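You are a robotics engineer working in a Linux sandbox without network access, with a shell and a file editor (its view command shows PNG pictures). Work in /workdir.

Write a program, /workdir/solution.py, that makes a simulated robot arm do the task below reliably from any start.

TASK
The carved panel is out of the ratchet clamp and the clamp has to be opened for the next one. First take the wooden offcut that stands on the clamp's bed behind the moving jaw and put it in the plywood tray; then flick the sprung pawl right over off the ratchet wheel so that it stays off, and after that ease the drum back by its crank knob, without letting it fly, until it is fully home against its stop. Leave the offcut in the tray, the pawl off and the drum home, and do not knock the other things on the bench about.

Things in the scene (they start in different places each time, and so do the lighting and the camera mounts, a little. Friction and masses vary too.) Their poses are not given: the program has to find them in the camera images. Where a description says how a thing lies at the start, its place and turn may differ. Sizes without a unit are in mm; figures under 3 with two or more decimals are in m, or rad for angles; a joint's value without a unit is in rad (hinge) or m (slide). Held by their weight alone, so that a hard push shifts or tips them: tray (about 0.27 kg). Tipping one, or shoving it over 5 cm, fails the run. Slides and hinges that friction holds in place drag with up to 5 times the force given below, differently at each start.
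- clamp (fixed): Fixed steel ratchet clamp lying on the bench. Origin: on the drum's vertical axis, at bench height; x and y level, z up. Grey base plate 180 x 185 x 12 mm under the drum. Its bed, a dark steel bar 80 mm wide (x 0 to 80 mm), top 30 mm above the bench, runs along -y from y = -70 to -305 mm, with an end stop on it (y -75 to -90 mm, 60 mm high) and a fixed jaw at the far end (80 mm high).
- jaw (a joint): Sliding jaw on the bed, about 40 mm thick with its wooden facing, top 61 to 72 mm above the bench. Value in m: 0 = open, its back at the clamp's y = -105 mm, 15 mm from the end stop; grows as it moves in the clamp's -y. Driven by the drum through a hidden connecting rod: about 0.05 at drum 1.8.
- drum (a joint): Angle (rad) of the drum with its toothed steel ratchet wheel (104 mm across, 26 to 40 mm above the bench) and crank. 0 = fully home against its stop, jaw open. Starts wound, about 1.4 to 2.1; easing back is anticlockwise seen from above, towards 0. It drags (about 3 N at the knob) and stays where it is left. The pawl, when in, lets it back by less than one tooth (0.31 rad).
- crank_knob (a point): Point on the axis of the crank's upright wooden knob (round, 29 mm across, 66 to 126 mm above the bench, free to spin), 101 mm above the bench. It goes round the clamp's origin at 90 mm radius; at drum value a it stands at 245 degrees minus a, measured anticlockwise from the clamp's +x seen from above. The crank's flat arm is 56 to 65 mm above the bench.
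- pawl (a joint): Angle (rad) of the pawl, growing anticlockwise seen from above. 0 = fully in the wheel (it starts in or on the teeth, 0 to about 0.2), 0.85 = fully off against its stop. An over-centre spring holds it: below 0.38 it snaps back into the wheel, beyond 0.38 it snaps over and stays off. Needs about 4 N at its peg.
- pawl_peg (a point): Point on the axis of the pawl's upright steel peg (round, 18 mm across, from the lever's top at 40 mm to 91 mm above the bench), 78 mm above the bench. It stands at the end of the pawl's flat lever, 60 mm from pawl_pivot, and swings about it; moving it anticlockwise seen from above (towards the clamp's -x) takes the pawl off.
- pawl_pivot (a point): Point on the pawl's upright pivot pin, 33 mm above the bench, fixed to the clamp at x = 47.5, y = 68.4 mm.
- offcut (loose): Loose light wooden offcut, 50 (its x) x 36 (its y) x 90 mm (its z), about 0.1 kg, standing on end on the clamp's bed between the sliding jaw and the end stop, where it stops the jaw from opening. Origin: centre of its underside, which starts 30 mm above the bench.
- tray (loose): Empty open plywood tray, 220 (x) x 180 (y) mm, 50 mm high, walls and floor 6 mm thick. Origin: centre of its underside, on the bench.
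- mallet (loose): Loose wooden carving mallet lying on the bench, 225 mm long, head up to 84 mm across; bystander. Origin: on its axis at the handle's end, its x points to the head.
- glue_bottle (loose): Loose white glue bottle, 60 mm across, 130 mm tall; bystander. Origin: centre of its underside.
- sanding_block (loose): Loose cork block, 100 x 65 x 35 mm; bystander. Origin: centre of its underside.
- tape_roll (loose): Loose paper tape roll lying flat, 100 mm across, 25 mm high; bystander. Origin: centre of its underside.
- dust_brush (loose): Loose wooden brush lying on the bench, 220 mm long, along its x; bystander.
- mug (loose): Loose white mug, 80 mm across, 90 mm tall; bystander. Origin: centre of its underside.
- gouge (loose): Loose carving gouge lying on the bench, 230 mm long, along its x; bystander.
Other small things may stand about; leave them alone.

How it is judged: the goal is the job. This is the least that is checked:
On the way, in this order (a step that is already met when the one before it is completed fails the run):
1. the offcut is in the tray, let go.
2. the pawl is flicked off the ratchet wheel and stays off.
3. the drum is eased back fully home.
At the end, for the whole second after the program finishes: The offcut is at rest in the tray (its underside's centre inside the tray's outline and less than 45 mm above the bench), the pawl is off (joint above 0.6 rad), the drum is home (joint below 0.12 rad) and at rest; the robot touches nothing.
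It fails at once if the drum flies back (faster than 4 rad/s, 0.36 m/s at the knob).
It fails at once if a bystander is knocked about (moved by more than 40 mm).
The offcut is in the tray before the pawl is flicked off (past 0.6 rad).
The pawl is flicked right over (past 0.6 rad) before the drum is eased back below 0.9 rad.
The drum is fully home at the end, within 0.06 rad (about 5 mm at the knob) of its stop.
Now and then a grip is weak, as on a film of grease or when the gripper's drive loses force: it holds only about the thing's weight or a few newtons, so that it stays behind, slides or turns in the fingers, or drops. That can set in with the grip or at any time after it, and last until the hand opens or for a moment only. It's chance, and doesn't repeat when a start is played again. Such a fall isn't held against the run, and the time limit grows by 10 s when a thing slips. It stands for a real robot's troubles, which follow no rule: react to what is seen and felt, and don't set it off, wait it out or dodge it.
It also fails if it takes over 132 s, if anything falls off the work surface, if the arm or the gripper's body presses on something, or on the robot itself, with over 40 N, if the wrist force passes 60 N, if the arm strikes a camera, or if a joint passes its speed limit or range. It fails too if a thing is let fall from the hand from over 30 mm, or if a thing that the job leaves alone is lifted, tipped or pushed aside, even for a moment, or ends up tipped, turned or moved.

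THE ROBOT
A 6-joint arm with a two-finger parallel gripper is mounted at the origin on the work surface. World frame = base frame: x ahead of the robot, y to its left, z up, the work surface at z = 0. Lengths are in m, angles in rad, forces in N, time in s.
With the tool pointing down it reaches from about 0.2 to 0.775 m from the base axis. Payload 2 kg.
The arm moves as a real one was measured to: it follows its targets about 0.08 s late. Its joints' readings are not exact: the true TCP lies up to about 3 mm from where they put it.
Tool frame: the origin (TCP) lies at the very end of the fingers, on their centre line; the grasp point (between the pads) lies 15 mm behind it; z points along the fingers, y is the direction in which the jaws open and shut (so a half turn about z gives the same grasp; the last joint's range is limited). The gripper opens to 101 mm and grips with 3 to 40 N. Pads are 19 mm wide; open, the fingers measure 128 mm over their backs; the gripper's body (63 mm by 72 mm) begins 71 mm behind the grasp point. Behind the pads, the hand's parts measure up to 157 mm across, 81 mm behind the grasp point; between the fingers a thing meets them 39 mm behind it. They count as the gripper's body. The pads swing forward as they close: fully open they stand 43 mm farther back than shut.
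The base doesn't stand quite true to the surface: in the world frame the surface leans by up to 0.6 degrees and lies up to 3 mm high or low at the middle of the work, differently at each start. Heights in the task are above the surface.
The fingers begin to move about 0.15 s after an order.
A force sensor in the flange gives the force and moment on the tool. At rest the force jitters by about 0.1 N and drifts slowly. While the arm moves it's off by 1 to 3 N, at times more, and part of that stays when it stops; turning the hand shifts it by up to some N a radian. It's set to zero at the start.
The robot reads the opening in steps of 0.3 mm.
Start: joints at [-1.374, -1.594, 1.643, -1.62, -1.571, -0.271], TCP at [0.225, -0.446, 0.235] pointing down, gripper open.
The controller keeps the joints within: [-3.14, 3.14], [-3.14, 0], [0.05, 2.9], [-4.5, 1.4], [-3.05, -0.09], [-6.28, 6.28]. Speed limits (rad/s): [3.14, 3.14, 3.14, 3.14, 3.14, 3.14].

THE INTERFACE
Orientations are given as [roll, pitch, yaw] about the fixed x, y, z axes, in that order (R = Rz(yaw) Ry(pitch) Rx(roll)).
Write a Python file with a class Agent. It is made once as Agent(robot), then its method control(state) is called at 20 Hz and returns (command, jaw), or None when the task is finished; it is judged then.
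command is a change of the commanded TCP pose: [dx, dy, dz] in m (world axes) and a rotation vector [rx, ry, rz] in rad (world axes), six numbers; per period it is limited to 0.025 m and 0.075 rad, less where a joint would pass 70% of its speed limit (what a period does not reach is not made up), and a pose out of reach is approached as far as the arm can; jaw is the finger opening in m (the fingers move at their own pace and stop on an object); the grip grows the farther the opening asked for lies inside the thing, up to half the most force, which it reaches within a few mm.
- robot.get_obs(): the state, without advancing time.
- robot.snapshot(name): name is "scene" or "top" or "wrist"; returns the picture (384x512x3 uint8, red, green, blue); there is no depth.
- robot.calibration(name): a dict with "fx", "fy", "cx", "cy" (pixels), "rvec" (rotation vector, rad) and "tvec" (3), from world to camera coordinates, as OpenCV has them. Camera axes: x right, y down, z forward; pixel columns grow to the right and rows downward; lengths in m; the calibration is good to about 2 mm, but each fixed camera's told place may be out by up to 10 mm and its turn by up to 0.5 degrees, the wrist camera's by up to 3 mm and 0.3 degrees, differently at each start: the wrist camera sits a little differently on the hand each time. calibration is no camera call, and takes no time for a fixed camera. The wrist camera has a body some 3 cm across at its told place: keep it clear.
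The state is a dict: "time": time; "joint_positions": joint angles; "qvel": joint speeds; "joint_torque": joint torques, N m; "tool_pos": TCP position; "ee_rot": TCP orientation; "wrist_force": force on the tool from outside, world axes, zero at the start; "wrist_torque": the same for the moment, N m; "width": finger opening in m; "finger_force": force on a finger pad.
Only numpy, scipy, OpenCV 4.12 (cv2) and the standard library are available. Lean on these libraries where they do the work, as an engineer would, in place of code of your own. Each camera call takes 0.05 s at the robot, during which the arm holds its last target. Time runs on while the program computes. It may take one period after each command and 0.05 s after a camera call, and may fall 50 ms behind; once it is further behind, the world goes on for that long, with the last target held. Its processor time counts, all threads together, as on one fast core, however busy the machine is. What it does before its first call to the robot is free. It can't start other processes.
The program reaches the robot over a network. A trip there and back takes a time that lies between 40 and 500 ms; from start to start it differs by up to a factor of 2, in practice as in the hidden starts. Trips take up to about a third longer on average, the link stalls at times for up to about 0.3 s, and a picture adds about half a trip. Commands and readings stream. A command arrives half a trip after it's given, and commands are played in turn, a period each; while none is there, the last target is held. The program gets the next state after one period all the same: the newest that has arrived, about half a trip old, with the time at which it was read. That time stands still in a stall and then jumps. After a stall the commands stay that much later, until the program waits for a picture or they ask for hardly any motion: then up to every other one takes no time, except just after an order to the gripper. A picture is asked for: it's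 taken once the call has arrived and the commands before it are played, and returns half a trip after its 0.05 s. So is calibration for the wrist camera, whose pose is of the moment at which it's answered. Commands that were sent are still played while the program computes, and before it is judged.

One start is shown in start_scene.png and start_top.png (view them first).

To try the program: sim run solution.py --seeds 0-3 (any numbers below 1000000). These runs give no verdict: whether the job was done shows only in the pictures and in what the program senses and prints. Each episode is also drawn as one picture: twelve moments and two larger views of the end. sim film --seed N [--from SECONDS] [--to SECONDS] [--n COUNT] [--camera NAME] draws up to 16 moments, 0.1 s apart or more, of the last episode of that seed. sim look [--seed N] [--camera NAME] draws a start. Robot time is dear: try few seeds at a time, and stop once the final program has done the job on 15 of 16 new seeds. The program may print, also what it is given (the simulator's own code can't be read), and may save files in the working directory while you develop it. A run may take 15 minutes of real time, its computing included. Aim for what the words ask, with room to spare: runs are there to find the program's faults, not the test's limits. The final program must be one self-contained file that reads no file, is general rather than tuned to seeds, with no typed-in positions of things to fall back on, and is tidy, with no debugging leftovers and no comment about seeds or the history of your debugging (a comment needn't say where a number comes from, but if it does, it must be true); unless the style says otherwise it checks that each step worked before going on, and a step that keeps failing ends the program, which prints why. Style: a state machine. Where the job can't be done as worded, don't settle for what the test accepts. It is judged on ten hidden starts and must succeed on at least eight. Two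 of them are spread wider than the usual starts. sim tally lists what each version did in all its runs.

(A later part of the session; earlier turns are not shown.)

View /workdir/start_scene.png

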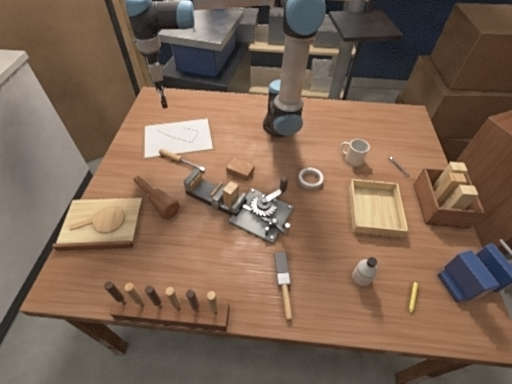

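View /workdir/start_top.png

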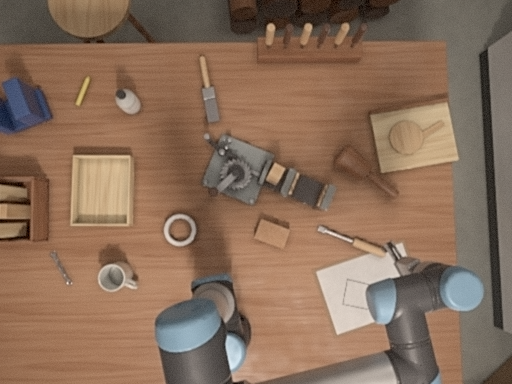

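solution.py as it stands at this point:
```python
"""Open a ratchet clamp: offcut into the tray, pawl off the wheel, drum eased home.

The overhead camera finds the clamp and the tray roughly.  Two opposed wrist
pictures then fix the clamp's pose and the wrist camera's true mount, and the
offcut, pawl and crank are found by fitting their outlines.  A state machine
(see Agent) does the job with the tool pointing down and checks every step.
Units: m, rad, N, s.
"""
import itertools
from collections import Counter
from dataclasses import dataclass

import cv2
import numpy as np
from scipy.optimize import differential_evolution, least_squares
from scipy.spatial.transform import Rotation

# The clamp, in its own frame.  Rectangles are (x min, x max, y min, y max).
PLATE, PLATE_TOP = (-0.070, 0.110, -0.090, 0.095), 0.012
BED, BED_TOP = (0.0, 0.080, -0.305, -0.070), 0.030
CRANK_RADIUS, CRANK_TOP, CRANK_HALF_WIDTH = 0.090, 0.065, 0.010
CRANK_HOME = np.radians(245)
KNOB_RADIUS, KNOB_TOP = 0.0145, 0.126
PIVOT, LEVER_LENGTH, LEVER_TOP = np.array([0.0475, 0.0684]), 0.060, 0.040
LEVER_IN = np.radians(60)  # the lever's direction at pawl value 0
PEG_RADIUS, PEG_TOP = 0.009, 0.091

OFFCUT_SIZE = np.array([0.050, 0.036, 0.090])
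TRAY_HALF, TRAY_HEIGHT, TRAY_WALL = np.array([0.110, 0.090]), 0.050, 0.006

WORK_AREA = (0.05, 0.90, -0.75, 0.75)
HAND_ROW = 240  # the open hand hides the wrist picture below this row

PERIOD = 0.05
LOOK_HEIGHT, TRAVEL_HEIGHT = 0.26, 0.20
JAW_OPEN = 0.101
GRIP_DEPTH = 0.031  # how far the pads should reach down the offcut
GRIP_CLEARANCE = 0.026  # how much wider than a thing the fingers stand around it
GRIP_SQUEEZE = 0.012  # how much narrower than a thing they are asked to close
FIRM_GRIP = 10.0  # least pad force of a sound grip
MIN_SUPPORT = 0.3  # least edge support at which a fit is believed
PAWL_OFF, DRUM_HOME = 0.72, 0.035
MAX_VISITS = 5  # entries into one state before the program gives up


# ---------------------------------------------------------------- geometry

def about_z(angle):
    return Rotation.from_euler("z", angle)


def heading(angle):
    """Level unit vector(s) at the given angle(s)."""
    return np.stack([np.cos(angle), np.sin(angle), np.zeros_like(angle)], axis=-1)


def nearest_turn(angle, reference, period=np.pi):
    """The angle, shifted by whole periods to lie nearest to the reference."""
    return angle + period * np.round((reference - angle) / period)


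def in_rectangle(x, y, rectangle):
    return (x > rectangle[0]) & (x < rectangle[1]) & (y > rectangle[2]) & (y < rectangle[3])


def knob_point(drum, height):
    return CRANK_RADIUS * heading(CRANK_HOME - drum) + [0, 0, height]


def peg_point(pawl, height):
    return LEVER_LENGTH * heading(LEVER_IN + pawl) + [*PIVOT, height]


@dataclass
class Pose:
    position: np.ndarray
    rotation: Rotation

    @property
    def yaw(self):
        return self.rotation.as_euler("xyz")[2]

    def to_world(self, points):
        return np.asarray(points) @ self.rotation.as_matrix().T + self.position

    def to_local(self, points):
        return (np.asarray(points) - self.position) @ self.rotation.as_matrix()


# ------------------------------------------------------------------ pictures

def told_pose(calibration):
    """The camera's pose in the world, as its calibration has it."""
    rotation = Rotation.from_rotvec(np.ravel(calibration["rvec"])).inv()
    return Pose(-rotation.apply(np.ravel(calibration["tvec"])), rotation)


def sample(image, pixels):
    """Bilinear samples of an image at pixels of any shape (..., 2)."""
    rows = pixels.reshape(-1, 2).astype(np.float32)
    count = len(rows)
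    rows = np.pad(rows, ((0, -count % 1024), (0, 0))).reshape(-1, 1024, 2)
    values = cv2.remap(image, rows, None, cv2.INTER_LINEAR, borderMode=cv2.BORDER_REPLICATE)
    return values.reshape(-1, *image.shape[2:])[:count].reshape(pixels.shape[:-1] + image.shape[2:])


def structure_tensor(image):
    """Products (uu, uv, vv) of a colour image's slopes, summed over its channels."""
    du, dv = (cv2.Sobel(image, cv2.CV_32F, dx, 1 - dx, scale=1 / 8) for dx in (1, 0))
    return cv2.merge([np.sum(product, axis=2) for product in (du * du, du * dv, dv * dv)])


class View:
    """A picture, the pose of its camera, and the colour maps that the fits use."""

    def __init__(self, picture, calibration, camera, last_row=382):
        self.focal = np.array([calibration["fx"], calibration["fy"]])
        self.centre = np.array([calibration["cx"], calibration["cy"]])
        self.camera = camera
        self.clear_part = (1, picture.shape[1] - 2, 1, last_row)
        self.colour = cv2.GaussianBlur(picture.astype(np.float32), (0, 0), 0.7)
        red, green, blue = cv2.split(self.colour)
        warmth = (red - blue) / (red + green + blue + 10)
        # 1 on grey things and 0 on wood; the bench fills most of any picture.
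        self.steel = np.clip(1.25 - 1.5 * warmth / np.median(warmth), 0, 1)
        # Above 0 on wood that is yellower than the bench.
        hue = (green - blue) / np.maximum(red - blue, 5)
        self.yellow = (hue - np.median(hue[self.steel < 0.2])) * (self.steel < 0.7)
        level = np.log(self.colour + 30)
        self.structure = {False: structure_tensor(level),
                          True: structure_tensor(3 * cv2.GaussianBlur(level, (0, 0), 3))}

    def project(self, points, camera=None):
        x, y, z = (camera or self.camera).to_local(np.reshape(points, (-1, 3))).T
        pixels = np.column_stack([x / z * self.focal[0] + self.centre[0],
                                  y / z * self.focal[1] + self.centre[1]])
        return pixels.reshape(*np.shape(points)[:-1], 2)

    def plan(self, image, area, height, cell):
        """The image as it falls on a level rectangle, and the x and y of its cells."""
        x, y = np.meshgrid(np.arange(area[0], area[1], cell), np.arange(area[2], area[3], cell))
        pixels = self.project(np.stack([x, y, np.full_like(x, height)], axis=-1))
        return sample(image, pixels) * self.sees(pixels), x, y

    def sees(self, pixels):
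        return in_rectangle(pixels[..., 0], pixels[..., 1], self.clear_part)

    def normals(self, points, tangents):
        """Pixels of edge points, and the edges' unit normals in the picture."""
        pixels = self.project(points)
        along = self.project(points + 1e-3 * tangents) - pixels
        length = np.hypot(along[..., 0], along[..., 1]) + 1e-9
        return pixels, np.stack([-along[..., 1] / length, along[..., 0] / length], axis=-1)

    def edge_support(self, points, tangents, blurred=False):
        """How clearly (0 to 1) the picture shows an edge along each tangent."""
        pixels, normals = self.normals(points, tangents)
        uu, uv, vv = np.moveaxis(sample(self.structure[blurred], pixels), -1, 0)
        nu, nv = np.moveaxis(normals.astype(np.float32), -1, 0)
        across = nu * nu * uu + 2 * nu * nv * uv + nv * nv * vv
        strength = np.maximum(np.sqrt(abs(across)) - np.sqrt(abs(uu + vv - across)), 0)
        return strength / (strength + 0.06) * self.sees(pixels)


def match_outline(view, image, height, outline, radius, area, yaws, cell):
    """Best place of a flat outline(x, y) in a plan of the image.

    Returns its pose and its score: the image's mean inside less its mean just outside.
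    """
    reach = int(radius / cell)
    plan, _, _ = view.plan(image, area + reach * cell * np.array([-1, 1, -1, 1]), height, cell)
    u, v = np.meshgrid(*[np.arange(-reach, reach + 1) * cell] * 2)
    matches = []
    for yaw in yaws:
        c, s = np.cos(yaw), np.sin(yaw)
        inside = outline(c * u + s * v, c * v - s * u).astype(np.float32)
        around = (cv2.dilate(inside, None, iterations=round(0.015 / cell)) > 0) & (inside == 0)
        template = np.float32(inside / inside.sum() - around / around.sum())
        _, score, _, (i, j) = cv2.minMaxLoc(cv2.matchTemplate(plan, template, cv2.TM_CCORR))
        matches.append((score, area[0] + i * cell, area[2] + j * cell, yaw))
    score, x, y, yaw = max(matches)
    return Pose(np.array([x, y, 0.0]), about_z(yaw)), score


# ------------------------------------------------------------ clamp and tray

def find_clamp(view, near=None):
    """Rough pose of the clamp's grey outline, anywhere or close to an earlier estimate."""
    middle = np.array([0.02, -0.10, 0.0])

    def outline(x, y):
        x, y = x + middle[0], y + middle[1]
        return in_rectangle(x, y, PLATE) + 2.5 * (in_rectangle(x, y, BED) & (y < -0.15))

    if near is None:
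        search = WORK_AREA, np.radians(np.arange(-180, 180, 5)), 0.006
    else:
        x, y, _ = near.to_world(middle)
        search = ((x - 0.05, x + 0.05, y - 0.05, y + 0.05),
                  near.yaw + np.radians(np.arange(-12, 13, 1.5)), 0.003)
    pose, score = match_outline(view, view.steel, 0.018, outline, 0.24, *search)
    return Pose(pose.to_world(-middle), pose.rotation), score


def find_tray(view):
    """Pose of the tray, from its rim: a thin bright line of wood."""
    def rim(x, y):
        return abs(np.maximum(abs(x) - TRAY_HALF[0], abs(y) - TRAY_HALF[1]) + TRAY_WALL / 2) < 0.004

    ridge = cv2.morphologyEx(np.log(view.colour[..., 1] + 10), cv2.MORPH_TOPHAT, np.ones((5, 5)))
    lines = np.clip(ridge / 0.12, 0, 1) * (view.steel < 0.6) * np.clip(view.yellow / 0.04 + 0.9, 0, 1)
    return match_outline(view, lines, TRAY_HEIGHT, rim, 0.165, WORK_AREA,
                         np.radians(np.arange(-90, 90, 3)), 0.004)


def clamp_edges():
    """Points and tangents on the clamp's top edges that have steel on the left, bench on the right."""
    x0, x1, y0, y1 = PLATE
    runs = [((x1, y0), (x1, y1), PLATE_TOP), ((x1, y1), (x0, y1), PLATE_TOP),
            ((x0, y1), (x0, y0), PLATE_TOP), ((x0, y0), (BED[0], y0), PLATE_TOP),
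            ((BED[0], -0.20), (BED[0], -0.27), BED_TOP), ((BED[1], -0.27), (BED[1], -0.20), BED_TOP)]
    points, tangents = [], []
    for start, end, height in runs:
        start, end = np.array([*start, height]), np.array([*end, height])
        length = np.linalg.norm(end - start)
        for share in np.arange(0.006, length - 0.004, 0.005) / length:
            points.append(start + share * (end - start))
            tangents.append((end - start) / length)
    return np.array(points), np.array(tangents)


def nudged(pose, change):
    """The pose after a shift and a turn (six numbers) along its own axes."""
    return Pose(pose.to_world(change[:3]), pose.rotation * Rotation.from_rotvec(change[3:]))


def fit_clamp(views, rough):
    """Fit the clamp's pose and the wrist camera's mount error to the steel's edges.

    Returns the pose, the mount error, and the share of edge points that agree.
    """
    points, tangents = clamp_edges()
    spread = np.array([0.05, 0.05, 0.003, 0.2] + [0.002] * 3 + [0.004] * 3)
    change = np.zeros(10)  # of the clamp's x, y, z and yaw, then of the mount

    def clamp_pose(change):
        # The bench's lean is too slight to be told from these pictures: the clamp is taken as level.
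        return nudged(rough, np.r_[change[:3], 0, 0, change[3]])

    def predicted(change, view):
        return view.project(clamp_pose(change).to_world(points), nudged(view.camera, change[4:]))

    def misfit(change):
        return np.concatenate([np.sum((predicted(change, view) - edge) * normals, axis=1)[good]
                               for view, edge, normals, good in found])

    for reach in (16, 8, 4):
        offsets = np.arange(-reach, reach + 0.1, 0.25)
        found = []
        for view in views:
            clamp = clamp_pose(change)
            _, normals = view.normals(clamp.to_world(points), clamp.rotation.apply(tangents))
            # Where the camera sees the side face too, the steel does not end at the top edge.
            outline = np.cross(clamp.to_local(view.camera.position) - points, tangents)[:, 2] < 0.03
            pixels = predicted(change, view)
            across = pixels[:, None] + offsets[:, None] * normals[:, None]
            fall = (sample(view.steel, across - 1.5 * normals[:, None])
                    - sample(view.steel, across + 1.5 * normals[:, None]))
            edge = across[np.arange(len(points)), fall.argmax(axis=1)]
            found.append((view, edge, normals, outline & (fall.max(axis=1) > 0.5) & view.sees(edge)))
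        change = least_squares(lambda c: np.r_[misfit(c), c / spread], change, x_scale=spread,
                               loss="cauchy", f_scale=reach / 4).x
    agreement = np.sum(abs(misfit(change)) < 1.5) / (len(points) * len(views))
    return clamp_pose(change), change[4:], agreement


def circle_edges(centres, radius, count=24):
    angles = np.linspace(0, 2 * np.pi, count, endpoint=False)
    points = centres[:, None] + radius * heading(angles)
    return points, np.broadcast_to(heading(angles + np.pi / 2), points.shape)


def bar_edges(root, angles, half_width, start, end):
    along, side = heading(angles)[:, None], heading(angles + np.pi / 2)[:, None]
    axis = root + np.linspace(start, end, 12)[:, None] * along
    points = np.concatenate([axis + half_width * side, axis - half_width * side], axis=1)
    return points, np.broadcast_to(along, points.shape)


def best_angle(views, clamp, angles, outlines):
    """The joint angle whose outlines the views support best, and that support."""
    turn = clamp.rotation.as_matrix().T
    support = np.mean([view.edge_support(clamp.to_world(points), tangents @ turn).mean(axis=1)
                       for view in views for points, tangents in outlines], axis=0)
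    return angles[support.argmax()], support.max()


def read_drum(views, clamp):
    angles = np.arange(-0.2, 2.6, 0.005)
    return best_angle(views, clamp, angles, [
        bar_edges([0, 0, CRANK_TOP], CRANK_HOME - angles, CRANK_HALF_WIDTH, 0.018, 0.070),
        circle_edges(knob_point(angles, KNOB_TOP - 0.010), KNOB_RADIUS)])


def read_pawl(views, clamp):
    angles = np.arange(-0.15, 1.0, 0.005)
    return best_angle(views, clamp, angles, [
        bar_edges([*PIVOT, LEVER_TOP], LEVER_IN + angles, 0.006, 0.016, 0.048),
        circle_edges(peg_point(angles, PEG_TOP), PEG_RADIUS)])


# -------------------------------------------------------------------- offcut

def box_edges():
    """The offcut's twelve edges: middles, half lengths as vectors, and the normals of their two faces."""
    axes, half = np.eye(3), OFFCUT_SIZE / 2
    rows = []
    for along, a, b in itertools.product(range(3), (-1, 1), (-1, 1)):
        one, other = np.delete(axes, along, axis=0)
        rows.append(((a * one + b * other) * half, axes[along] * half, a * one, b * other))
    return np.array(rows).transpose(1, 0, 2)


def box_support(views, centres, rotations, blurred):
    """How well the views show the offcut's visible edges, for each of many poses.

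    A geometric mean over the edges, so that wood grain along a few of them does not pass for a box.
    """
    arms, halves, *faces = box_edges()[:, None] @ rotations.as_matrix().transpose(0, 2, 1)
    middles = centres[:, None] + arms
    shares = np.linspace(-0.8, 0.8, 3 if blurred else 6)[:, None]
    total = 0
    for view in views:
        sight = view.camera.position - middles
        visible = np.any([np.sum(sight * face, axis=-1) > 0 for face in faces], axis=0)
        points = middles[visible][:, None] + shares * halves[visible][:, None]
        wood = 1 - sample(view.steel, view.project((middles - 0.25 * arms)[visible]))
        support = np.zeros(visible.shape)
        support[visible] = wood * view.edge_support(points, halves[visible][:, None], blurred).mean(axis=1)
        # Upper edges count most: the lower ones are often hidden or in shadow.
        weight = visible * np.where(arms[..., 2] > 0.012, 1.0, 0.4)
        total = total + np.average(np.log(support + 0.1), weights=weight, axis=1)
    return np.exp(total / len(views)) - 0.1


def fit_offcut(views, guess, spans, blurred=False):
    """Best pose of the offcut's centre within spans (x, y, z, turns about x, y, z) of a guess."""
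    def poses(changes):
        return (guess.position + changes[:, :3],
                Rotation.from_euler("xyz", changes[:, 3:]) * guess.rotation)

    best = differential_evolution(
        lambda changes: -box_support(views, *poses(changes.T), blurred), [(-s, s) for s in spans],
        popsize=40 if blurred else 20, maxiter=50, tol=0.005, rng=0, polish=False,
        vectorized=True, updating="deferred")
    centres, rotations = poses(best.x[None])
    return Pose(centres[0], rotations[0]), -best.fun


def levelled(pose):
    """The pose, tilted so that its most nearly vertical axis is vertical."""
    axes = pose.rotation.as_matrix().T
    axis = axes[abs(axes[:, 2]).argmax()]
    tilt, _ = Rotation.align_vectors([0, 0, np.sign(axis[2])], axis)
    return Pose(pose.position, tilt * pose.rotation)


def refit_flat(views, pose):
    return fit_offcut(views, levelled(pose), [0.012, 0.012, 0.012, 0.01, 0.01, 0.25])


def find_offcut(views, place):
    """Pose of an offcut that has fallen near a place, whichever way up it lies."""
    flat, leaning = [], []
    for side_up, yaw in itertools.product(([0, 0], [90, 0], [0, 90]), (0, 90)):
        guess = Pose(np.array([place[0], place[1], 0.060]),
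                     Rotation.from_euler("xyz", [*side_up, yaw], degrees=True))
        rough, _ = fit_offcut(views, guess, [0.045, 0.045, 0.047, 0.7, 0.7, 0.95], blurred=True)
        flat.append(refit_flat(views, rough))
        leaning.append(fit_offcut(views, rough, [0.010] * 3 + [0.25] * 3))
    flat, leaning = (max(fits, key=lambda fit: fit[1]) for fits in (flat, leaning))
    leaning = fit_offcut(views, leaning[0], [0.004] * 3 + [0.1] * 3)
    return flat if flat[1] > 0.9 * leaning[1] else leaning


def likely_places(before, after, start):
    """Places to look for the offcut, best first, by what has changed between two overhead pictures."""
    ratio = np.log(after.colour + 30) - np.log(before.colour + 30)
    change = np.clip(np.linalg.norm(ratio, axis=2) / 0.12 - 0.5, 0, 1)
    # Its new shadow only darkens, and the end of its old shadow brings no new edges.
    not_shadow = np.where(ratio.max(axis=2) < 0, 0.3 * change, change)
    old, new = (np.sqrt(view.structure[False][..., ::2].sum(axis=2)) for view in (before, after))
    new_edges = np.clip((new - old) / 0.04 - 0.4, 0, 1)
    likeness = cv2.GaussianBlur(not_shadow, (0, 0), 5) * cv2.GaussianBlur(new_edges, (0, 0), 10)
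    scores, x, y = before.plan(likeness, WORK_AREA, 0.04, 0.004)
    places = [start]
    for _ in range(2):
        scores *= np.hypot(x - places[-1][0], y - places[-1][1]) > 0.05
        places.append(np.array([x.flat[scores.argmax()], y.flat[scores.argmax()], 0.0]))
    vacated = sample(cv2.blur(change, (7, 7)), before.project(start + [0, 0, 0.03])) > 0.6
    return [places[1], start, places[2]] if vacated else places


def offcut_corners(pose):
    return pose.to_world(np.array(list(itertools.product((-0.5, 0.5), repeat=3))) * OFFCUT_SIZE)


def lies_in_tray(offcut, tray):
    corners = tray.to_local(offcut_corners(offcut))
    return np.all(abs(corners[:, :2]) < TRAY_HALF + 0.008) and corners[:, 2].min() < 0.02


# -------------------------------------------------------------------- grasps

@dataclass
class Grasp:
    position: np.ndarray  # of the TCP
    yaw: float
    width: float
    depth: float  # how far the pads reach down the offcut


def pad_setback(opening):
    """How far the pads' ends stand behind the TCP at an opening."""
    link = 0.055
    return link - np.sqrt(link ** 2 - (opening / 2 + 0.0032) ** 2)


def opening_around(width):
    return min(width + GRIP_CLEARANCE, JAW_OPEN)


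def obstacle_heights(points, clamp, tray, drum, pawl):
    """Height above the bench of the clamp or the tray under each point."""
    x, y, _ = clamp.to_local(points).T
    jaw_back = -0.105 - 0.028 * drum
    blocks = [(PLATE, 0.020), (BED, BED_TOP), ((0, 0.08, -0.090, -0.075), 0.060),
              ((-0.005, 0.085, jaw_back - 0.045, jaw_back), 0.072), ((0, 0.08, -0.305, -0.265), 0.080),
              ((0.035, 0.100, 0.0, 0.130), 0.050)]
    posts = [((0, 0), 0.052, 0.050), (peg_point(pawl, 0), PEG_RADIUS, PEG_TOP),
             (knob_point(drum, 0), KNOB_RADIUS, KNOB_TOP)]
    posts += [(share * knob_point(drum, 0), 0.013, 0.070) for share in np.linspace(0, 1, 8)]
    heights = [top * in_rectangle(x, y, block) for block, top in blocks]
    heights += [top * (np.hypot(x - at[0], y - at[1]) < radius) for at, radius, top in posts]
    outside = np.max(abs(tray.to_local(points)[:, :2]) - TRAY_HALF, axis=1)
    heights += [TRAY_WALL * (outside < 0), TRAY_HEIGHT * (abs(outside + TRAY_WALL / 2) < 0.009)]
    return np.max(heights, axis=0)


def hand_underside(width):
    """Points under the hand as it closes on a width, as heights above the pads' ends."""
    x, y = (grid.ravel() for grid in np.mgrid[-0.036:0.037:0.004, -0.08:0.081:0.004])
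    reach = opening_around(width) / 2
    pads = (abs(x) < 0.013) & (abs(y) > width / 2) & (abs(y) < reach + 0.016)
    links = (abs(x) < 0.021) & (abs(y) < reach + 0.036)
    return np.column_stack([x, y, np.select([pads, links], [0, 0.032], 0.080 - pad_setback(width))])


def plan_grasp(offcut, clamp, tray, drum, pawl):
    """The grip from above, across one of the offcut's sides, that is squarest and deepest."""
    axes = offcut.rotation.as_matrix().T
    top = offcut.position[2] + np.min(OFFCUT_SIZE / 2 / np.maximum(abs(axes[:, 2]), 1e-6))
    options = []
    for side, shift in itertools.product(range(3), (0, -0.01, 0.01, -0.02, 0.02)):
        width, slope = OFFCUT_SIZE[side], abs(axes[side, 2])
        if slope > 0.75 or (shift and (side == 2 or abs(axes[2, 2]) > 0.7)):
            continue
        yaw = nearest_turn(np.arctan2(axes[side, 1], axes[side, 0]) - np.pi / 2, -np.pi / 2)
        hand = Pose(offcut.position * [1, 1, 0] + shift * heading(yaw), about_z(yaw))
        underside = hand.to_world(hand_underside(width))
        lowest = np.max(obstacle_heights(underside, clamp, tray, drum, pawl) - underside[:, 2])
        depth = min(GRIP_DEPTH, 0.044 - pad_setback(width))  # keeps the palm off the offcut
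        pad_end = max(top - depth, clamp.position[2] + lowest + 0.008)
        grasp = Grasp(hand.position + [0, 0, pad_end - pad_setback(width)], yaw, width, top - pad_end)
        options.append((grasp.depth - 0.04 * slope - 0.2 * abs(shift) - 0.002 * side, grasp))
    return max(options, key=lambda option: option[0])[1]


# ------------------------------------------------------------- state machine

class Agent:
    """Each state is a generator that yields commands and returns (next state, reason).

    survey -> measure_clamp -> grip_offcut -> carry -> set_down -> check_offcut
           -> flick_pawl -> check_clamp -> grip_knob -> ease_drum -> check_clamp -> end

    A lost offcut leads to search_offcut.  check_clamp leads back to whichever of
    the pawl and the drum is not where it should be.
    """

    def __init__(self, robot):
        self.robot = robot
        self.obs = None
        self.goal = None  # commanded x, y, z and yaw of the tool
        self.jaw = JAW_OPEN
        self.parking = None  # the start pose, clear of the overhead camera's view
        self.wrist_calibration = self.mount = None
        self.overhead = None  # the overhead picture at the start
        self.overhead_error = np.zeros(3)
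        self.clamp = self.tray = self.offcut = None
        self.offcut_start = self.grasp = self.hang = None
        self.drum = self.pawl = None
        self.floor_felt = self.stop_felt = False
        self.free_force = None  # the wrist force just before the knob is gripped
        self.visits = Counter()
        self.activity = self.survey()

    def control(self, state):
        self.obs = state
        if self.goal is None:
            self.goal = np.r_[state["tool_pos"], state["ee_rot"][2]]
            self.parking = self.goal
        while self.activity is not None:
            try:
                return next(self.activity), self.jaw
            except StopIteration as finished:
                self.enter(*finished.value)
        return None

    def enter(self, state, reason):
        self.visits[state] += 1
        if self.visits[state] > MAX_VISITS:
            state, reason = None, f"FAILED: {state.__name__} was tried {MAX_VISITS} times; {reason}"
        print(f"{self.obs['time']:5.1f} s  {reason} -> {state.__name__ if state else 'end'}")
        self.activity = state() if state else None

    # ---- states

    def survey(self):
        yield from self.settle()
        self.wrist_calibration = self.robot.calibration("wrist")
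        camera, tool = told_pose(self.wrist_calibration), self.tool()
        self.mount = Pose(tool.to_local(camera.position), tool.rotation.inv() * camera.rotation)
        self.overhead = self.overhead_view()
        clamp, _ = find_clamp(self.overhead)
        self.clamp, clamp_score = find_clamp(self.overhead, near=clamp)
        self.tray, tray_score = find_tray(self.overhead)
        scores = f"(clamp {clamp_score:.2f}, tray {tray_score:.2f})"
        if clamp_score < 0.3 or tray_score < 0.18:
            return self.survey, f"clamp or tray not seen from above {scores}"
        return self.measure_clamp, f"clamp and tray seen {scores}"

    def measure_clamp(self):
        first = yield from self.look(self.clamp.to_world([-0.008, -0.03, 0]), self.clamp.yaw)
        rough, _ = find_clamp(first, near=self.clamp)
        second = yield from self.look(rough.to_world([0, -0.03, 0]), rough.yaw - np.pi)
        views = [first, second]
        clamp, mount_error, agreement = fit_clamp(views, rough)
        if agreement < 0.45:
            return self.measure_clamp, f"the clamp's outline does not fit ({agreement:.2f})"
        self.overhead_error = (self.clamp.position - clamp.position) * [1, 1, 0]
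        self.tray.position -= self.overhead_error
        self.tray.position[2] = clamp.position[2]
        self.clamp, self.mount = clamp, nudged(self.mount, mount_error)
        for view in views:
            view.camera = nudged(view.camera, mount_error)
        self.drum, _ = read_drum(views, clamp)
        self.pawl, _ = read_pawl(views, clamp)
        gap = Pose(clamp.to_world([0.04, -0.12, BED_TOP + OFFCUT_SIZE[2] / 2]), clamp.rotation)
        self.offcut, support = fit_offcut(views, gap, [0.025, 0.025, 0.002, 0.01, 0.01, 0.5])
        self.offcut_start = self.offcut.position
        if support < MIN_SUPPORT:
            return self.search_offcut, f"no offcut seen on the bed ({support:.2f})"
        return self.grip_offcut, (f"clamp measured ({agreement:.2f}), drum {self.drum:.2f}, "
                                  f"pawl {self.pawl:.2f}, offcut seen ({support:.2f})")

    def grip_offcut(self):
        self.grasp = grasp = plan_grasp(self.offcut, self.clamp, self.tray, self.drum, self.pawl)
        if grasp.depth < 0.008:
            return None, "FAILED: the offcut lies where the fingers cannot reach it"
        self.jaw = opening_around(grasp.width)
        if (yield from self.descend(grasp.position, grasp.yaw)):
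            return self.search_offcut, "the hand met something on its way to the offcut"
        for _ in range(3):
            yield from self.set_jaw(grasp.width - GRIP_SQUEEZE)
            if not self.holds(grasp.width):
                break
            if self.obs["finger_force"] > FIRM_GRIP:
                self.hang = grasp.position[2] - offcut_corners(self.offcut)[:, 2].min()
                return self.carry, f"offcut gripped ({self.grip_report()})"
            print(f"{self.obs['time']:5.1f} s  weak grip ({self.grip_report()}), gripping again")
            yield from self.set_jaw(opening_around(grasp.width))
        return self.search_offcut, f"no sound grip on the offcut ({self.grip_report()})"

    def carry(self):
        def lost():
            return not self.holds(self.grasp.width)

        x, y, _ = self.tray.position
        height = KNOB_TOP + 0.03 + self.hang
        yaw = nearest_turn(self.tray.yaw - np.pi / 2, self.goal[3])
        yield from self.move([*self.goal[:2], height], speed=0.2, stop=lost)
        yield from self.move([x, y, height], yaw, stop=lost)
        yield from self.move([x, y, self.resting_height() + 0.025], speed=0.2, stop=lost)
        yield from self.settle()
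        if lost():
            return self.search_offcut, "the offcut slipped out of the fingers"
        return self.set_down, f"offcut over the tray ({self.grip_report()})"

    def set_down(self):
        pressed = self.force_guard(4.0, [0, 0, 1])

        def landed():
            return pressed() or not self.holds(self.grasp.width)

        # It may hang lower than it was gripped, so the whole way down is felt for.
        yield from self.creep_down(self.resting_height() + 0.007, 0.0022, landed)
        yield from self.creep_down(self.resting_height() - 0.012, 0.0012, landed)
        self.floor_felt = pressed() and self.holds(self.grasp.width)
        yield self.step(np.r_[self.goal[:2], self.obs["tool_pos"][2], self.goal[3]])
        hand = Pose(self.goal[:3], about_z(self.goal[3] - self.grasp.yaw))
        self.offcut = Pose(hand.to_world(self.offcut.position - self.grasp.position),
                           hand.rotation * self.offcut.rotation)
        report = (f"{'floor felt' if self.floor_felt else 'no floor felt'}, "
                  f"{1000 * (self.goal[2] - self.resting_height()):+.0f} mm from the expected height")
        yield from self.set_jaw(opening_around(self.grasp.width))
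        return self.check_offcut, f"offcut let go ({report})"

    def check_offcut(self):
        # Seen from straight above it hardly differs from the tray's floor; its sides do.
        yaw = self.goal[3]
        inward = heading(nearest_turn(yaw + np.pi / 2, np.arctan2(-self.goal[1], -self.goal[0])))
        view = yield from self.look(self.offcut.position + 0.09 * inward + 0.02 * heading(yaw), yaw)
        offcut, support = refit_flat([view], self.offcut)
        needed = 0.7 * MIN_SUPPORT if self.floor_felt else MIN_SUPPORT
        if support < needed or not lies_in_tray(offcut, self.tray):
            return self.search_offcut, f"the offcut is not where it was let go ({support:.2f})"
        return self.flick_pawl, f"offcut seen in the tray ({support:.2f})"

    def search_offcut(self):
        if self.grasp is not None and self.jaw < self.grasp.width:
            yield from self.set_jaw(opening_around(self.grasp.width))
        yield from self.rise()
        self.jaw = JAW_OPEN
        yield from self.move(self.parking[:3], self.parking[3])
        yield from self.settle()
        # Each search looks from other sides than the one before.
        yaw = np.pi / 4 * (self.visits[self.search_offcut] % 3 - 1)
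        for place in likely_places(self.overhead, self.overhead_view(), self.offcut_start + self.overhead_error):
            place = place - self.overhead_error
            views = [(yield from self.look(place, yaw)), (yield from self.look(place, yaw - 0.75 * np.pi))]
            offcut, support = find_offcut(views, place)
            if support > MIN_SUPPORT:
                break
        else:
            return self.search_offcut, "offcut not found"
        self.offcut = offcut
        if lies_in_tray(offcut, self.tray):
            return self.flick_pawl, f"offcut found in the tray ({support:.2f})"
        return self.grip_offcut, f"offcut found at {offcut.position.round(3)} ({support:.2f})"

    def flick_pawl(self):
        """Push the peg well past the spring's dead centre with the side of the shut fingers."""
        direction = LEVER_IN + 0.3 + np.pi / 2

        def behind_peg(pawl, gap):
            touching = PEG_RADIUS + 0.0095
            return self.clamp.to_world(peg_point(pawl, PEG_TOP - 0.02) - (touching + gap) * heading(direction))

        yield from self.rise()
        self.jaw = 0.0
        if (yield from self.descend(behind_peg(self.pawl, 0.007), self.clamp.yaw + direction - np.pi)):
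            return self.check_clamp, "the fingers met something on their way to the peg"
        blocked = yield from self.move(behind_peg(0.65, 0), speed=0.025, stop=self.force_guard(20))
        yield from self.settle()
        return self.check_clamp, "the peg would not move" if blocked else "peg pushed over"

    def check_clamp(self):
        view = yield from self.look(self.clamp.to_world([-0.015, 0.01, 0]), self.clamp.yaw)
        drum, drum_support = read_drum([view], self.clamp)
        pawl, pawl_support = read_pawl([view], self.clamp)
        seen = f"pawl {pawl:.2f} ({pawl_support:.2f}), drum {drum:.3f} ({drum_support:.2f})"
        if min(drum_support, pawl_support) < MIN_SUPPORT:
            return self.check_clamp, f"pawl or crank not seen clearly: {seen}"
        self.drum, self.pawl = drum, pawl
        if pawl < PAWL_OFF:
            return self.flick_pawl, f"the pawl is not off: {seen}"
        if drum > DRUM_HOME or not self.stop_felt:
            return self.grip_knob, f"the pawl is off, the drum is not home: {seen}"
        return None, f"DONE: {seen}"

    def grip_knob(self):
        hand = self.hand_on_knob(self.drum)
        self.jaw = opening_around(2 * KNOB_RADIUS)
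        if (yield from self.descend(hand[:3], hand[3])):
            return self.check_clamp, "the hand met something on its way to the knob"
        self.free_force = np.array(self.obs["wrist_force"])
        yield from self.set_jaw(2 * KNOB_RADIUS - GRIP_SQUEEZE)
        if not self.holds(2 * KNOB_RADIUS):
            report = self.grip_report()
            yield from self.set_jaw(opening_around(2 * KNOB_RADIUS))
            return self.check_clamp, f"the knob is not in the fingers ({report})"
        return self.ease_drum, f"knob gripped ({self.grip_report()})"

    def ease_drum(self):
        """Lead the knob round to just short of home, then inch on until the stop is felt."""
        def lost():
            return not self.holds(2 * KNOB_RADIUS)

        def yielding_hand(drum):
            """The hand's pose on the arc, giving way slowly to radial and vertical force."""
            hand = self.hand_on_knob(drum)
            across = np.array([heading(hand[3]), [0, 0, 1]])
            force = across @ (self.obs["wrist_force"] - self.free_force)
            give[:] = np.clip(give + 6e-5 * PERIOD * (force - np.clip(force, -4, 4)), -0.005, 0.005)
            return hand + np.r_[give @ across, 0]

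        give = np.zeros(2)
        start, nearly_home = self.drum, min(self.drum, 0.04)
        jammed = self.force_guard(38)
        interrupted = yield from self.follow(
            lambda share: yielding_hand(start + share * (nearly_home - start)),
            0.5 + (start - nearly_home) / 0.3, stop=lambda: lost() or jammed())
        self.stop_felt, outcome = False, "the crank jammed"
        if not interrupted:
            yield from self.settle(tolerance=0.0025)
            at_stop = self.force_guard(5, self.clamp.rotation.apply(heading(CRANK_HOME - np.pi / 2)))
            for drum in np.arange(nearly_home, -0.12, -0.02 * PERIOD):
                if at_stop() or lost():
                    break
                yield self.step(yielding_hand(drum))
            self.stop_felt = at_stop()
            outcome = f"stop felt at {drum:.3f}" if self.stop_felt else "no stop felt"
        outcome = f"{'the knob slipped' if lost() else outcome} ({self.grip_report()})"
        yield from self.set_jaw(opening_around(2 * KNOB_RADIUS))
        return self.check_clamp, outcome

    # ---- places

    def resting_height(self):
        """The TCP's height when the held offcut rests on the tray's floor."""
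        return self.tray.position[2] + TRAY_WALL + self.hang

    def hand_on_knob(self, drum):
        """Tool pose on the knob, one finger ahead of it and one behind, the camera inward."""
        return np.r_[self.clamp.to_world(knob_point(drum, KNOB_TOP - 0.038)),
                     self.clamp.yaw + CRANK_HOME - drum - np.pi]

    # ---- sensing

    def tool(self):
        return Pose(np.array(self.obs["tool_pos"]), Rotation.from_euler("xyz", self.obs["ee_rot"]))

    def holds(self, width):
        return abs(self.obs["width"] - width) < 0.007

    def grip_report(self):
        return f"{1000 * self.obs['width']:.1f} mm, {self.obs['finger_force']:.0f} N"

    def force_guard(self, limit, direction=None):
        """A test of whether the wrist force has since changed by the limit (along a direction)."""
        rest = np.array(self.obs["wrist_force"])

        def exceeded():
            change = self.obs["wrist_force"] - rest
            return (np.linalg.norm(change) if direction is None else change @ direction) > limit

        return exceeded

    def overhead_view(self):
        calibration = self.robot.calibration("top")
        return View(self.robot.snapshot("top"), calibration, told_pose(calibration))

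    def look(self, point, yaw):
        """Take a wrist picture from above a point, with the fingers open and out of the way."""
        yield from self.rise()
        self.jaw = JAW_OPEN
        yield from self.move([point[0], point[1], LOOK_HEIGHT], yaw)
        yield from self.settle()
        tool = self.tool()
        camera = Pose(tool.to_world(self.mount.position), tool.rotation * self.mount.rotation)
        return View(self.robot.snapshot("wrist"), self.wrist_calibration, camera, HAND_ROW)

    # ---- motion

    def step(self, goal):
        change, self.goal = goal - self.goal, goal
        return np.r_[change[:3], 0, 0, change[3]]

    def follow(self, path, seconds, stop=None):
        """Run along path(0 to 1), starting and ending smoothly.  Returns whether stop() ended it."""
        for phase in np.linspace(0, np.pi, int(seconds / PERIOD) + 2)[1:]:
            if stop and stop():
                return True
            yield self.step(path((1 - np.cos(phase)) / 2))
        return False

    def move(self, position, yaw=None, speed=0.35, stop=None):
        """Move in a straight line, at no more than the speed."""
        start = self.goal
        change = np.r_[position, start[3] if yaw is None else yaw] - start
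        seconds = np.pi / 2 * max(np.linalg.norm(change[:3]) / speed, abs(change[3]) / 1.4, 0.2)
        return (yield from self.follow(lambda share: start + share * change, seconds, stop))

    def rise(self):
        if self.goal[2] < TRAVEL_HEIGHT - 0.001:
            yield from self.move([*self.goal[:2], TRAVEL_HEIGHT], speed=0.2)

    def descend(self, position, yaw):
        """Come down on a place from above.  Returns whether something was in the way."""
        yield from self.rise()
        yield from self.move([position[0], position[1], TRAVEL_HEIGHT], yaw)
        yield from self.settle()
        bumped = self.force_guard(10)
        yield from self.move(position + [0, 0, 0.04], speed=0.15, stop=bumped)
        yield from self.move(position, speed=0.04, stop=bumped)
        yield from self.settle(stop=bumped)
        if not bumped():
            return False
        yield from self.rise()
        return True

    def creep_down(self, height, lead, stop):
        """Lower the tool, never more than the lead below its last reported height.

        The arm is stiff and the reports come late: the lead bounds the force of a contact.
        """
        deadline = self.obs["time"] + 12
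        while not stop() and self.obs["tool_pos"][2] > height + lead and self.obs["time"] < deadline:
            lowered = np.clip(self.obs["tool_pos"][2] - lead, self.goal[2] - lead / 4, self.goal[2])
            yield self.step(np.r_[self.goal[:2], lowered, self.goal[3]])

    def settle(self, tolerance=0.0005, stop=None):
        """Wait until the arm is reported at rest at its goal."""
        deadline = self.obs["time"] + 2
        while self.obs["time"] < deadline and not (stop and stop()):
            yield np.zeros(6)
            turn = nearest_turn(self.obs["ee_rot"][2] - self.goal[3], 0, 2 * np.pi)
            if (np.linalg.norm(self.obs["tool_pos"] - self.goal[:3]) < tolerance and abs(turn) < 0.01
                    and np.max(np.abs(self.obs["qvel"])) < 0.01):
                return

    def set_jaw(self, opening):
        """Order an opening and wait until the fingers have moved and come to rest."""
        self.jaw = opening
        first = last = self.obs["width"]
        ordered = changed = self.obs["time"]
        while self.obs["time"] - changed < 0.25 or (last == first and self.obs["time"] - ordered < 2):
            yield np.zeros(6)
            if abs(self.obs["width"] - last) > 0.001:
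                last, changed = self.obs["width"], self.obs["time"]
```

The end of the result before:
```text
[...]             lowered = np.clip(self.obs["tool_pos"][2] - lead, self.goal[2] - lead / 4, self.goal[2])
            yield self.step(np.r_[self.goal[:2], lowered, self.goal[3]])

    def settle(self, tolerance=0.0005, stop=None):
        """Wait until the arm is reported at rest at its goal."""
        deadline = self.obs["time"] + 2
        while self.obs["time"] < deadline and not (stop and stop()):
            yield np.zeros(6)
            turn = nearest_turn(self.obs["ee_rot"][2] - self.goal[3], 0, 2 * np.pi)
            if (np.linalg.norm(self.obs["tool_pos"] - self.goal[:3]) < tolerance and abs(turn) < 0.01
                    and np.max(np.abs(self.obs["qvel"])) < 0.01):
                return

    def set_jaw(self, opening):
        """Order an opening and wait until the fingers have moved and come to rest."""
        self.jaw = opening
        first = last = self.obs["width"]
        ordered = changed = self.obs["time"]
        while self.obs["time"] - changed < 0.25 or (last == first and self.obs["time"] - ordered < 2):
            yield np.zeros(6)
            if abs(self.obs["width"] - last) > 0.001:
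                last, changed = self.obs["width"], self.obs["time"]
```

```bash
cd /workdir; python3 - <<'E'
s=open('solution.py').read()
def rep(a,b):
    global s
    assert s.count(a)==1,a
    s=s.replace(a,b)
rep('''        yield from self.move([*self.goal[:2], height], speed=0.2, stop=lost)
        yield from self.move([x, y, height], yaw, stop=lost)
        yield from self.move([x, y, self.resting_height() + 0.025], speed=0.2, stop=lost)
        yield from self.settle()
        if lost():
''','''        interrupted = ((yield from self.move([*self.goal[:2], height], speed=0.2, stop=lost))
                       or (yield from self.move([x, y, height], yaw, stop=lost))
                       or (yield from self.move([x, y, self.resting_height() + 0.025], speed=0.2, stop=lost)))
        yield from self.settle()
        if interrupted or lost():
''')
rep('''        start, nearly_home = self.drum, min(self.drum, 0.04)
''','''        # The first part always takes up the drum's drag, so that the drag is not mistaken for the stop.
        start, nearly_home = self.drum, min(self.drum - 0.03, 0.04)
''')
rep('''        tool = self.tool()
        camera = Pose(tool.to_world''','''        tool = self.tool()
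        if np.linalg.norm(tool.position - self.goal[:3]) > 0.003:  # out of reach: go on from here
            self.goal = np.r_[tool.position, nearest_turn(tool.yaw, yaw, 2 * np.pi)]
        camera = Pose(tool.to_world''')
rep('''    blocks = [(PLATE, 0.020), (BED, BED_TOP), ((0, 0.08, -0.090, -0.075), 0.060),
              ((-0.005, 0.085, jaw_back - 0.045, jaw_back), 0.072), ((0, 0.08, -0.305, -0.265), 0.080),
              ((0.035, 0.100, 0.0, 0.130), 0.050)]
    posts = [((0, 0), 0.052, 0.050), (peg_point(pawl, 0), PEG_RADIUS, PEG_TOP),
             (knob_point(drum, 0), KNOB_RADIUS, KNOB_TOP)]
    posts += [(share * knob_point(drum, 0), 0.013, 0.070) for share in np.linspace(0, 1, 8)]
''','''    blocks = [(PLATE, 0.020),  # with its bolts
              (BED, BED_TOP),
              ((0, 0.08, -0.090, -0.075), 0.060),  # end stop
              ((-0.005, 0.085, jaw_back - 0.045, jaw_back), 0.072),  # sliding jaw
              ((0, 0.08, -0.305, -0.265), 0.080),  # fixed jaw
              ((0.035, 0.100, 0.0, 0.130), 0.050)]  # pawl and spring
    posts = [((0, 0), 0.052, 0.050),  # wheel
             (peg_point(pawl, 0), PEG_RADIUS, PEG_TOP),
             (knob_point(drum, 0), KNOB_RADIUS, KNOB_TOP)]
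    posts += [(share * knob_point(drum, 0), 0.013, 0.070) for share in np.linspace(0, 1, 8)]  # crank arm
''')
rep("    link = 0.055\n","    link = 0.055  # each pad swings on a link of about this length\n")
rep("        give = np.zeros(2)\n","        give = np.zeros(2)  # radial and vertical\n")
open('solution.py','w').write(s)
E
sim run solution.py --seeds 1000-1007
```

```text
seed 1000: ran (57.22 s, 0.79 s of it while the program computed)
  peaks (forces smoothed over 0.04 s; joint_speed as a share of its limit): {'wrist_N': 21.55, 'joint_speed': 0.51}
  printed:
      0.0 s  clamp and tray seen (clamp 0.70, tray 0.54) -> measure_clamp
      8.0 s  clamp measured (0.84), drum 1.63, pawl 0.09, offcut seen (0.67) -> grip_offcut
     14.4 s  offcut gripped (49.7 mm, 21 N) -> carry
     18.7 s  offcut over the tray (49.7 mm, 20 N) -> set_down
     25.2 s  offcut let go (floor felt, -2 mm from the expected height) -> check_offcut
     27.3 s  offcut seen in the tray (0.38) -> flick_pawl
     35.8 s  peg pushed over -> check_clamp
     37.9 s  the pawl is off, the drum is not home: pawl 0.89 (0.52), drum 1.630 (0.60) -> grip_knob
     42.9 s  knob gripped (28.4 mm, 19 N) -> ease_drum
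     52.8 s  stop felt at -0.018 (28.4 mm, 20 N) -> check_clamp
     55.4 s  DONE: pawl 0.89 (0.50), drum 0.020 (0.61) -> end
seed 1001: ran (58.78 s, 0.88 s of it while the program computed)
  peaks (forces smoothed over 0.04 s; joint_speed as a share of its limit): {'wrist_N': 20.27, 'joint_speed': 0.48}
  printed:
      0.0 s  clamp and tray seen (clamp 0.55, tray 0.71) -> measure_clamp
      8.3 s  clamp measured (0.84), drum 1.95, pawl 0.05, offcut seen (0.76) -> grip_offcut
     14.5 s  offcut gripped (49.7 mm, 22 N) -> carry
     19.4 s  offcut over the tray (49.7 mm, 22 N) -> set_down
     24.2 s  offcut let go (floor felt, +4 mm from the expected height) -> check_offcut
     26.3 s  offcut seen in the tray (0.41) -> flick_pawl
     35.0 s  peg pushed over -> check_clamp
     37.1 s  the pawl is off, the drum is not home: pawl 0.85 (0.63), drum 1.930 (0.64) -> grip_knob
     42.4 s  knob gripped (28.4 mm, 19 N) -> ease_drum
     54.3 s  stop felt at -0.039 (28.4 mm, 19 N) -> check_clamp
     57.0 s  DONE: pawl 0.85 (0.63), drum -0.020 (0.61) -> end
seed 1002: ran (60.82 s, 0.8 s of it while the program computed)
  peaks (forces smoothed over 0.04 s; joint_speed as a share of its limit): {'wrist_N': 19.52, 'joint_speed': 0.54}
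  printed:
      0.0 s  clamp and tray seen (clamp 0.68, tray 0.57) -> measure_clamp
      8.2 s  clamp measured (0.82), drum 1.74, pawl 0.12, offcut seen (0.72) -> grip_offcut
     14.8 s  offcut gripped (49.7 mm, 21 N) -> carry
     19.4 s  offcut over the tray (49.7 mm, 21 N) -> set_down
     27.0 s  offcut let go (floor felt, -2 mm from the expected height) -> check_offcut
     29.1 s  offcut seen in the tray (0.48) -> flick_pawl
     37.4 s  peg pushed over -> check_clamp
     39.7 s  the pawl is off, the drum is not home: pawl 0.83 (0.57), drum 1.725 (0.62) -> grip_knob
     45.0 s  knob gripped (28.4 mm, 19 N) -> ease_drum
     56.1 s  stop felt at -0.030 (28.4 mm, 19 N) -> check_clamp
     58.9 s  DONE: pawl 0.83 (0.56), drum 0.010 (0.65) -> end
seed 1003: ran (59.32 s, 0.79 s of it while the program computed)
  peaks (forces smoothed over 0.04 s; joint_speed as a share of its limit): {'wrist_N': 19.07, 'joint_speed': 0.51}
  printed:
      0.0 s  clamp and tray seen (clamp 0.59, tray 0.41) -> measure_clamp
      8.5 s  clamp measured (0.80), drum 1.72, pawl 0.12, offcut seen (0.65) -> grip_offcut
     15.2 s  offcut gripped (49.7 mm, 22 N) -> carry
     19.6 s  offcut over the tray (49.7 mm, 22 N) -> set_down
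     25.3 s  offcut let go (floor felt, +3 mm from the expected height) -> check_offcut
     27.4 s  offcut seen in the tray (0.53) -> flick_pawl
     36.1 s  peg pushed over -> check_clamp
     38.4 s  the pawl is off, the drum is not home: pawl 0.85 (0.65), drum 1.705 (0.63) -> grip_knob
     43.6 s  knob gripped (28.4 mm, 18 N) -> ease_drum
     54.7 s  stop felt at -0.035 (28.4 mm, 19 N) -> check_clamp
     57.4 s  DONE: pawl 0.85 (0.66), drum -0.010 (0.60) -> end
seed 1004: ran (63.62 s, 0.66 s of it while the program computed)
  peaks (forces smoothed over 0.04 s; joint_speed as a share of its limit): {'wrist_N': 24.35, 'joint_speed': 0.59}
  printed:
      0.0 s  clamp and tray seen (clamp 0.69, tray 0.58) -> measure_clamp
      8.8 s  clamp measured (0.86), drum 1.84, pawl 0.18, offcut seen (0.72) -> grip_offcut
     16.0 s  offcut gripped (49.7 mm, 22 N) -> carry
     21.2 s  offcut over the tray (49.7 mm, 21 N) -> set_down
     27.9 s  offcut let go (floor felt, +5 mm from the expected height) -> check_offcut
     30.1 s  offcut seen in the tray (0.47) -> flick_pawl
     38.8 s  peg pushed over -> check_clamp
     41.2 s  the pawl is off, the drum is not home: pawl 0.87 (0.57), drum 1.820 (0.59) -> grip_knob
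     47.0 s  knob gripped (28.4 mm, 19 N) -> ease_drum
     58.6 s  stop felt at -0.033 (28.4 mm, 19 N) -> check_clamp
     61.5 s  DONE: pawl 0.88 (0.56), drum 0.010 (0.67) -> end
seed 1005: ran (61.32 s, 0.63 s of it while the program computed)
  peaks (forces smoothed over 0.04 s; joint_speed as a share of its limit): {'wrist_N': 25.34, 'joint_speed': 0.56}
  printed:
      0.0 s  clamp and tray seen (clamp 0.67, tray 0.50) -> measure_clamp
      8.8 s  clamp measured (0.79), drum 1.89, pawl 0.04, offcut seen (0.75) -> grip_offcut
     15.7 s  offcut gripped (49.7 mm, 21 N) -> carry
     20.0 s  offcut over the tray (49.7 mm, 21 N) -> set_down
     25.7 s  offcut let go (floor felt, +5 mm from the expected height) -> check_offcut
     27.8 s  offcut seen in the tray (0.39) -> flick_pawl
     36.4 s  peg pushed over -> check_clamp
     38.6 s  the pawl is off, the drum is not home: pawl 0.86 (0.68), drum 1.860 (0.65) -> grip_knob
     44.2 s  knob gripped (28.4 mm, 20 N) -> ease_drum
     56.6 s  stop felt at -0.050 (28.4 mm, 20 N) -> check_clamp
     59.3 s  DONE: pawl 0.86 (0.68), drum -0.010 (0.57) -> end
seed 1006: ran (59.93 s, 0.92 s of it while the program computed)
  peaks (forces smoothed over 0.04 s; joint_speed as a share of its limit): {'wrist_N': 16.5, 'joint_speed': 0.52}
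  printed:
      0.0 s  clamp and tray seen (clamp 0.67, tray 0.53) -> measure_clamp
      8.5 s  clamp measured (0.81), drum 1.58, pawl 0.03, offcut seen (0.74) -> grip_offcut
     14.8 s  offcut gripped (49.7 mm, 18 N) -> carry
     19.2 s  offcut over the tray (49.7 mm, 16 N) -> set_down
     27.5 s  offcut let go (floor felt, -7 mm from the expected height) -> check_offcut
     29.6 s  offcut seen in the tray (0.38) -> flick_pawl
     37.9 s  peg pushed over -> check_clamp
     40.0 s  the pawl is off, the drum is not home: pawl 0.86 (0.55), drum 1.575 (0.62) -> grip_knob
     44.9 s  knob gripped (28.4 mm, 18 N) -> ease_drum
     55.5 s  stop felt at -0.035 (28.4 mm, 19 N) -> check_clamp
     58.1 s  DONE: pawl 0.85 (0.55), drum 0.010 (0.60) -> end
seed 1007: ran (62.96 s, 1.1 s of it while the program computed)
  peaks (forces smoothed over 0.04 s; joint_speed as a share of its limit): {'wrist_N': 22.4, 'joint_speed': 0.49}
  printed:
      0.0 s  clamp and tray seen (clamp 0.62, tray 0.55) -> measure_clamp
      9.1 s  clamp measured (0.80), drum 1.97, pawl 0.11, offcut seen (0.56) -> grip_offcut
     15.7 s  offcut gripped (49.7 mm, 22 N) -> carry
     20.4 s  offcut over the tray (49.7 mm, 22 N) -> set_down
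     27.9 s  offcut let go (floor felt, -0 mm from the expected height) -> check_offcut
     30.1 s  offcut seen in the tray (0.49) -> flick_pawl
     38.5 s  peg pushed over -> check_clamp
     40.7 s  the pawl is off, the drum is not home: pawl 0.85 (0.67), drum 1.955 (0.55) -> grip_knob
     46.4 s  knob gripped (28.4 mm, 19 N) -> ease_drum
     58.2 s  stop felt at -0.033 (28.4 mm, 21 N) -> check_clamp
     61.0 s  DONE: pawl 0.85 (0.66), drum 0.000 (0.62) -> end
seed 1000 drawn, picture: /workdir/pics/film_34_1000.png
seed 1001 drawn, picture: /workdir/pics/film_34_1001.png
seed 1002 drawn, picture: /workdir/pics/film_34_1002.png
seed 1003 drawn, picture: /workdir/pics/film_34_1003.png
seed 1004 drawn, picture: /workdir/pics/film_34_1004.png
seed 1005 drawn, picture: /workdir/pics/film_34_1005.png
seed 1006 drawn, picture: /workdir/pics/film_34_1006.png
seed 1007 drawn, picture: /workdir/pics/film_34_1007.png
8 run
```

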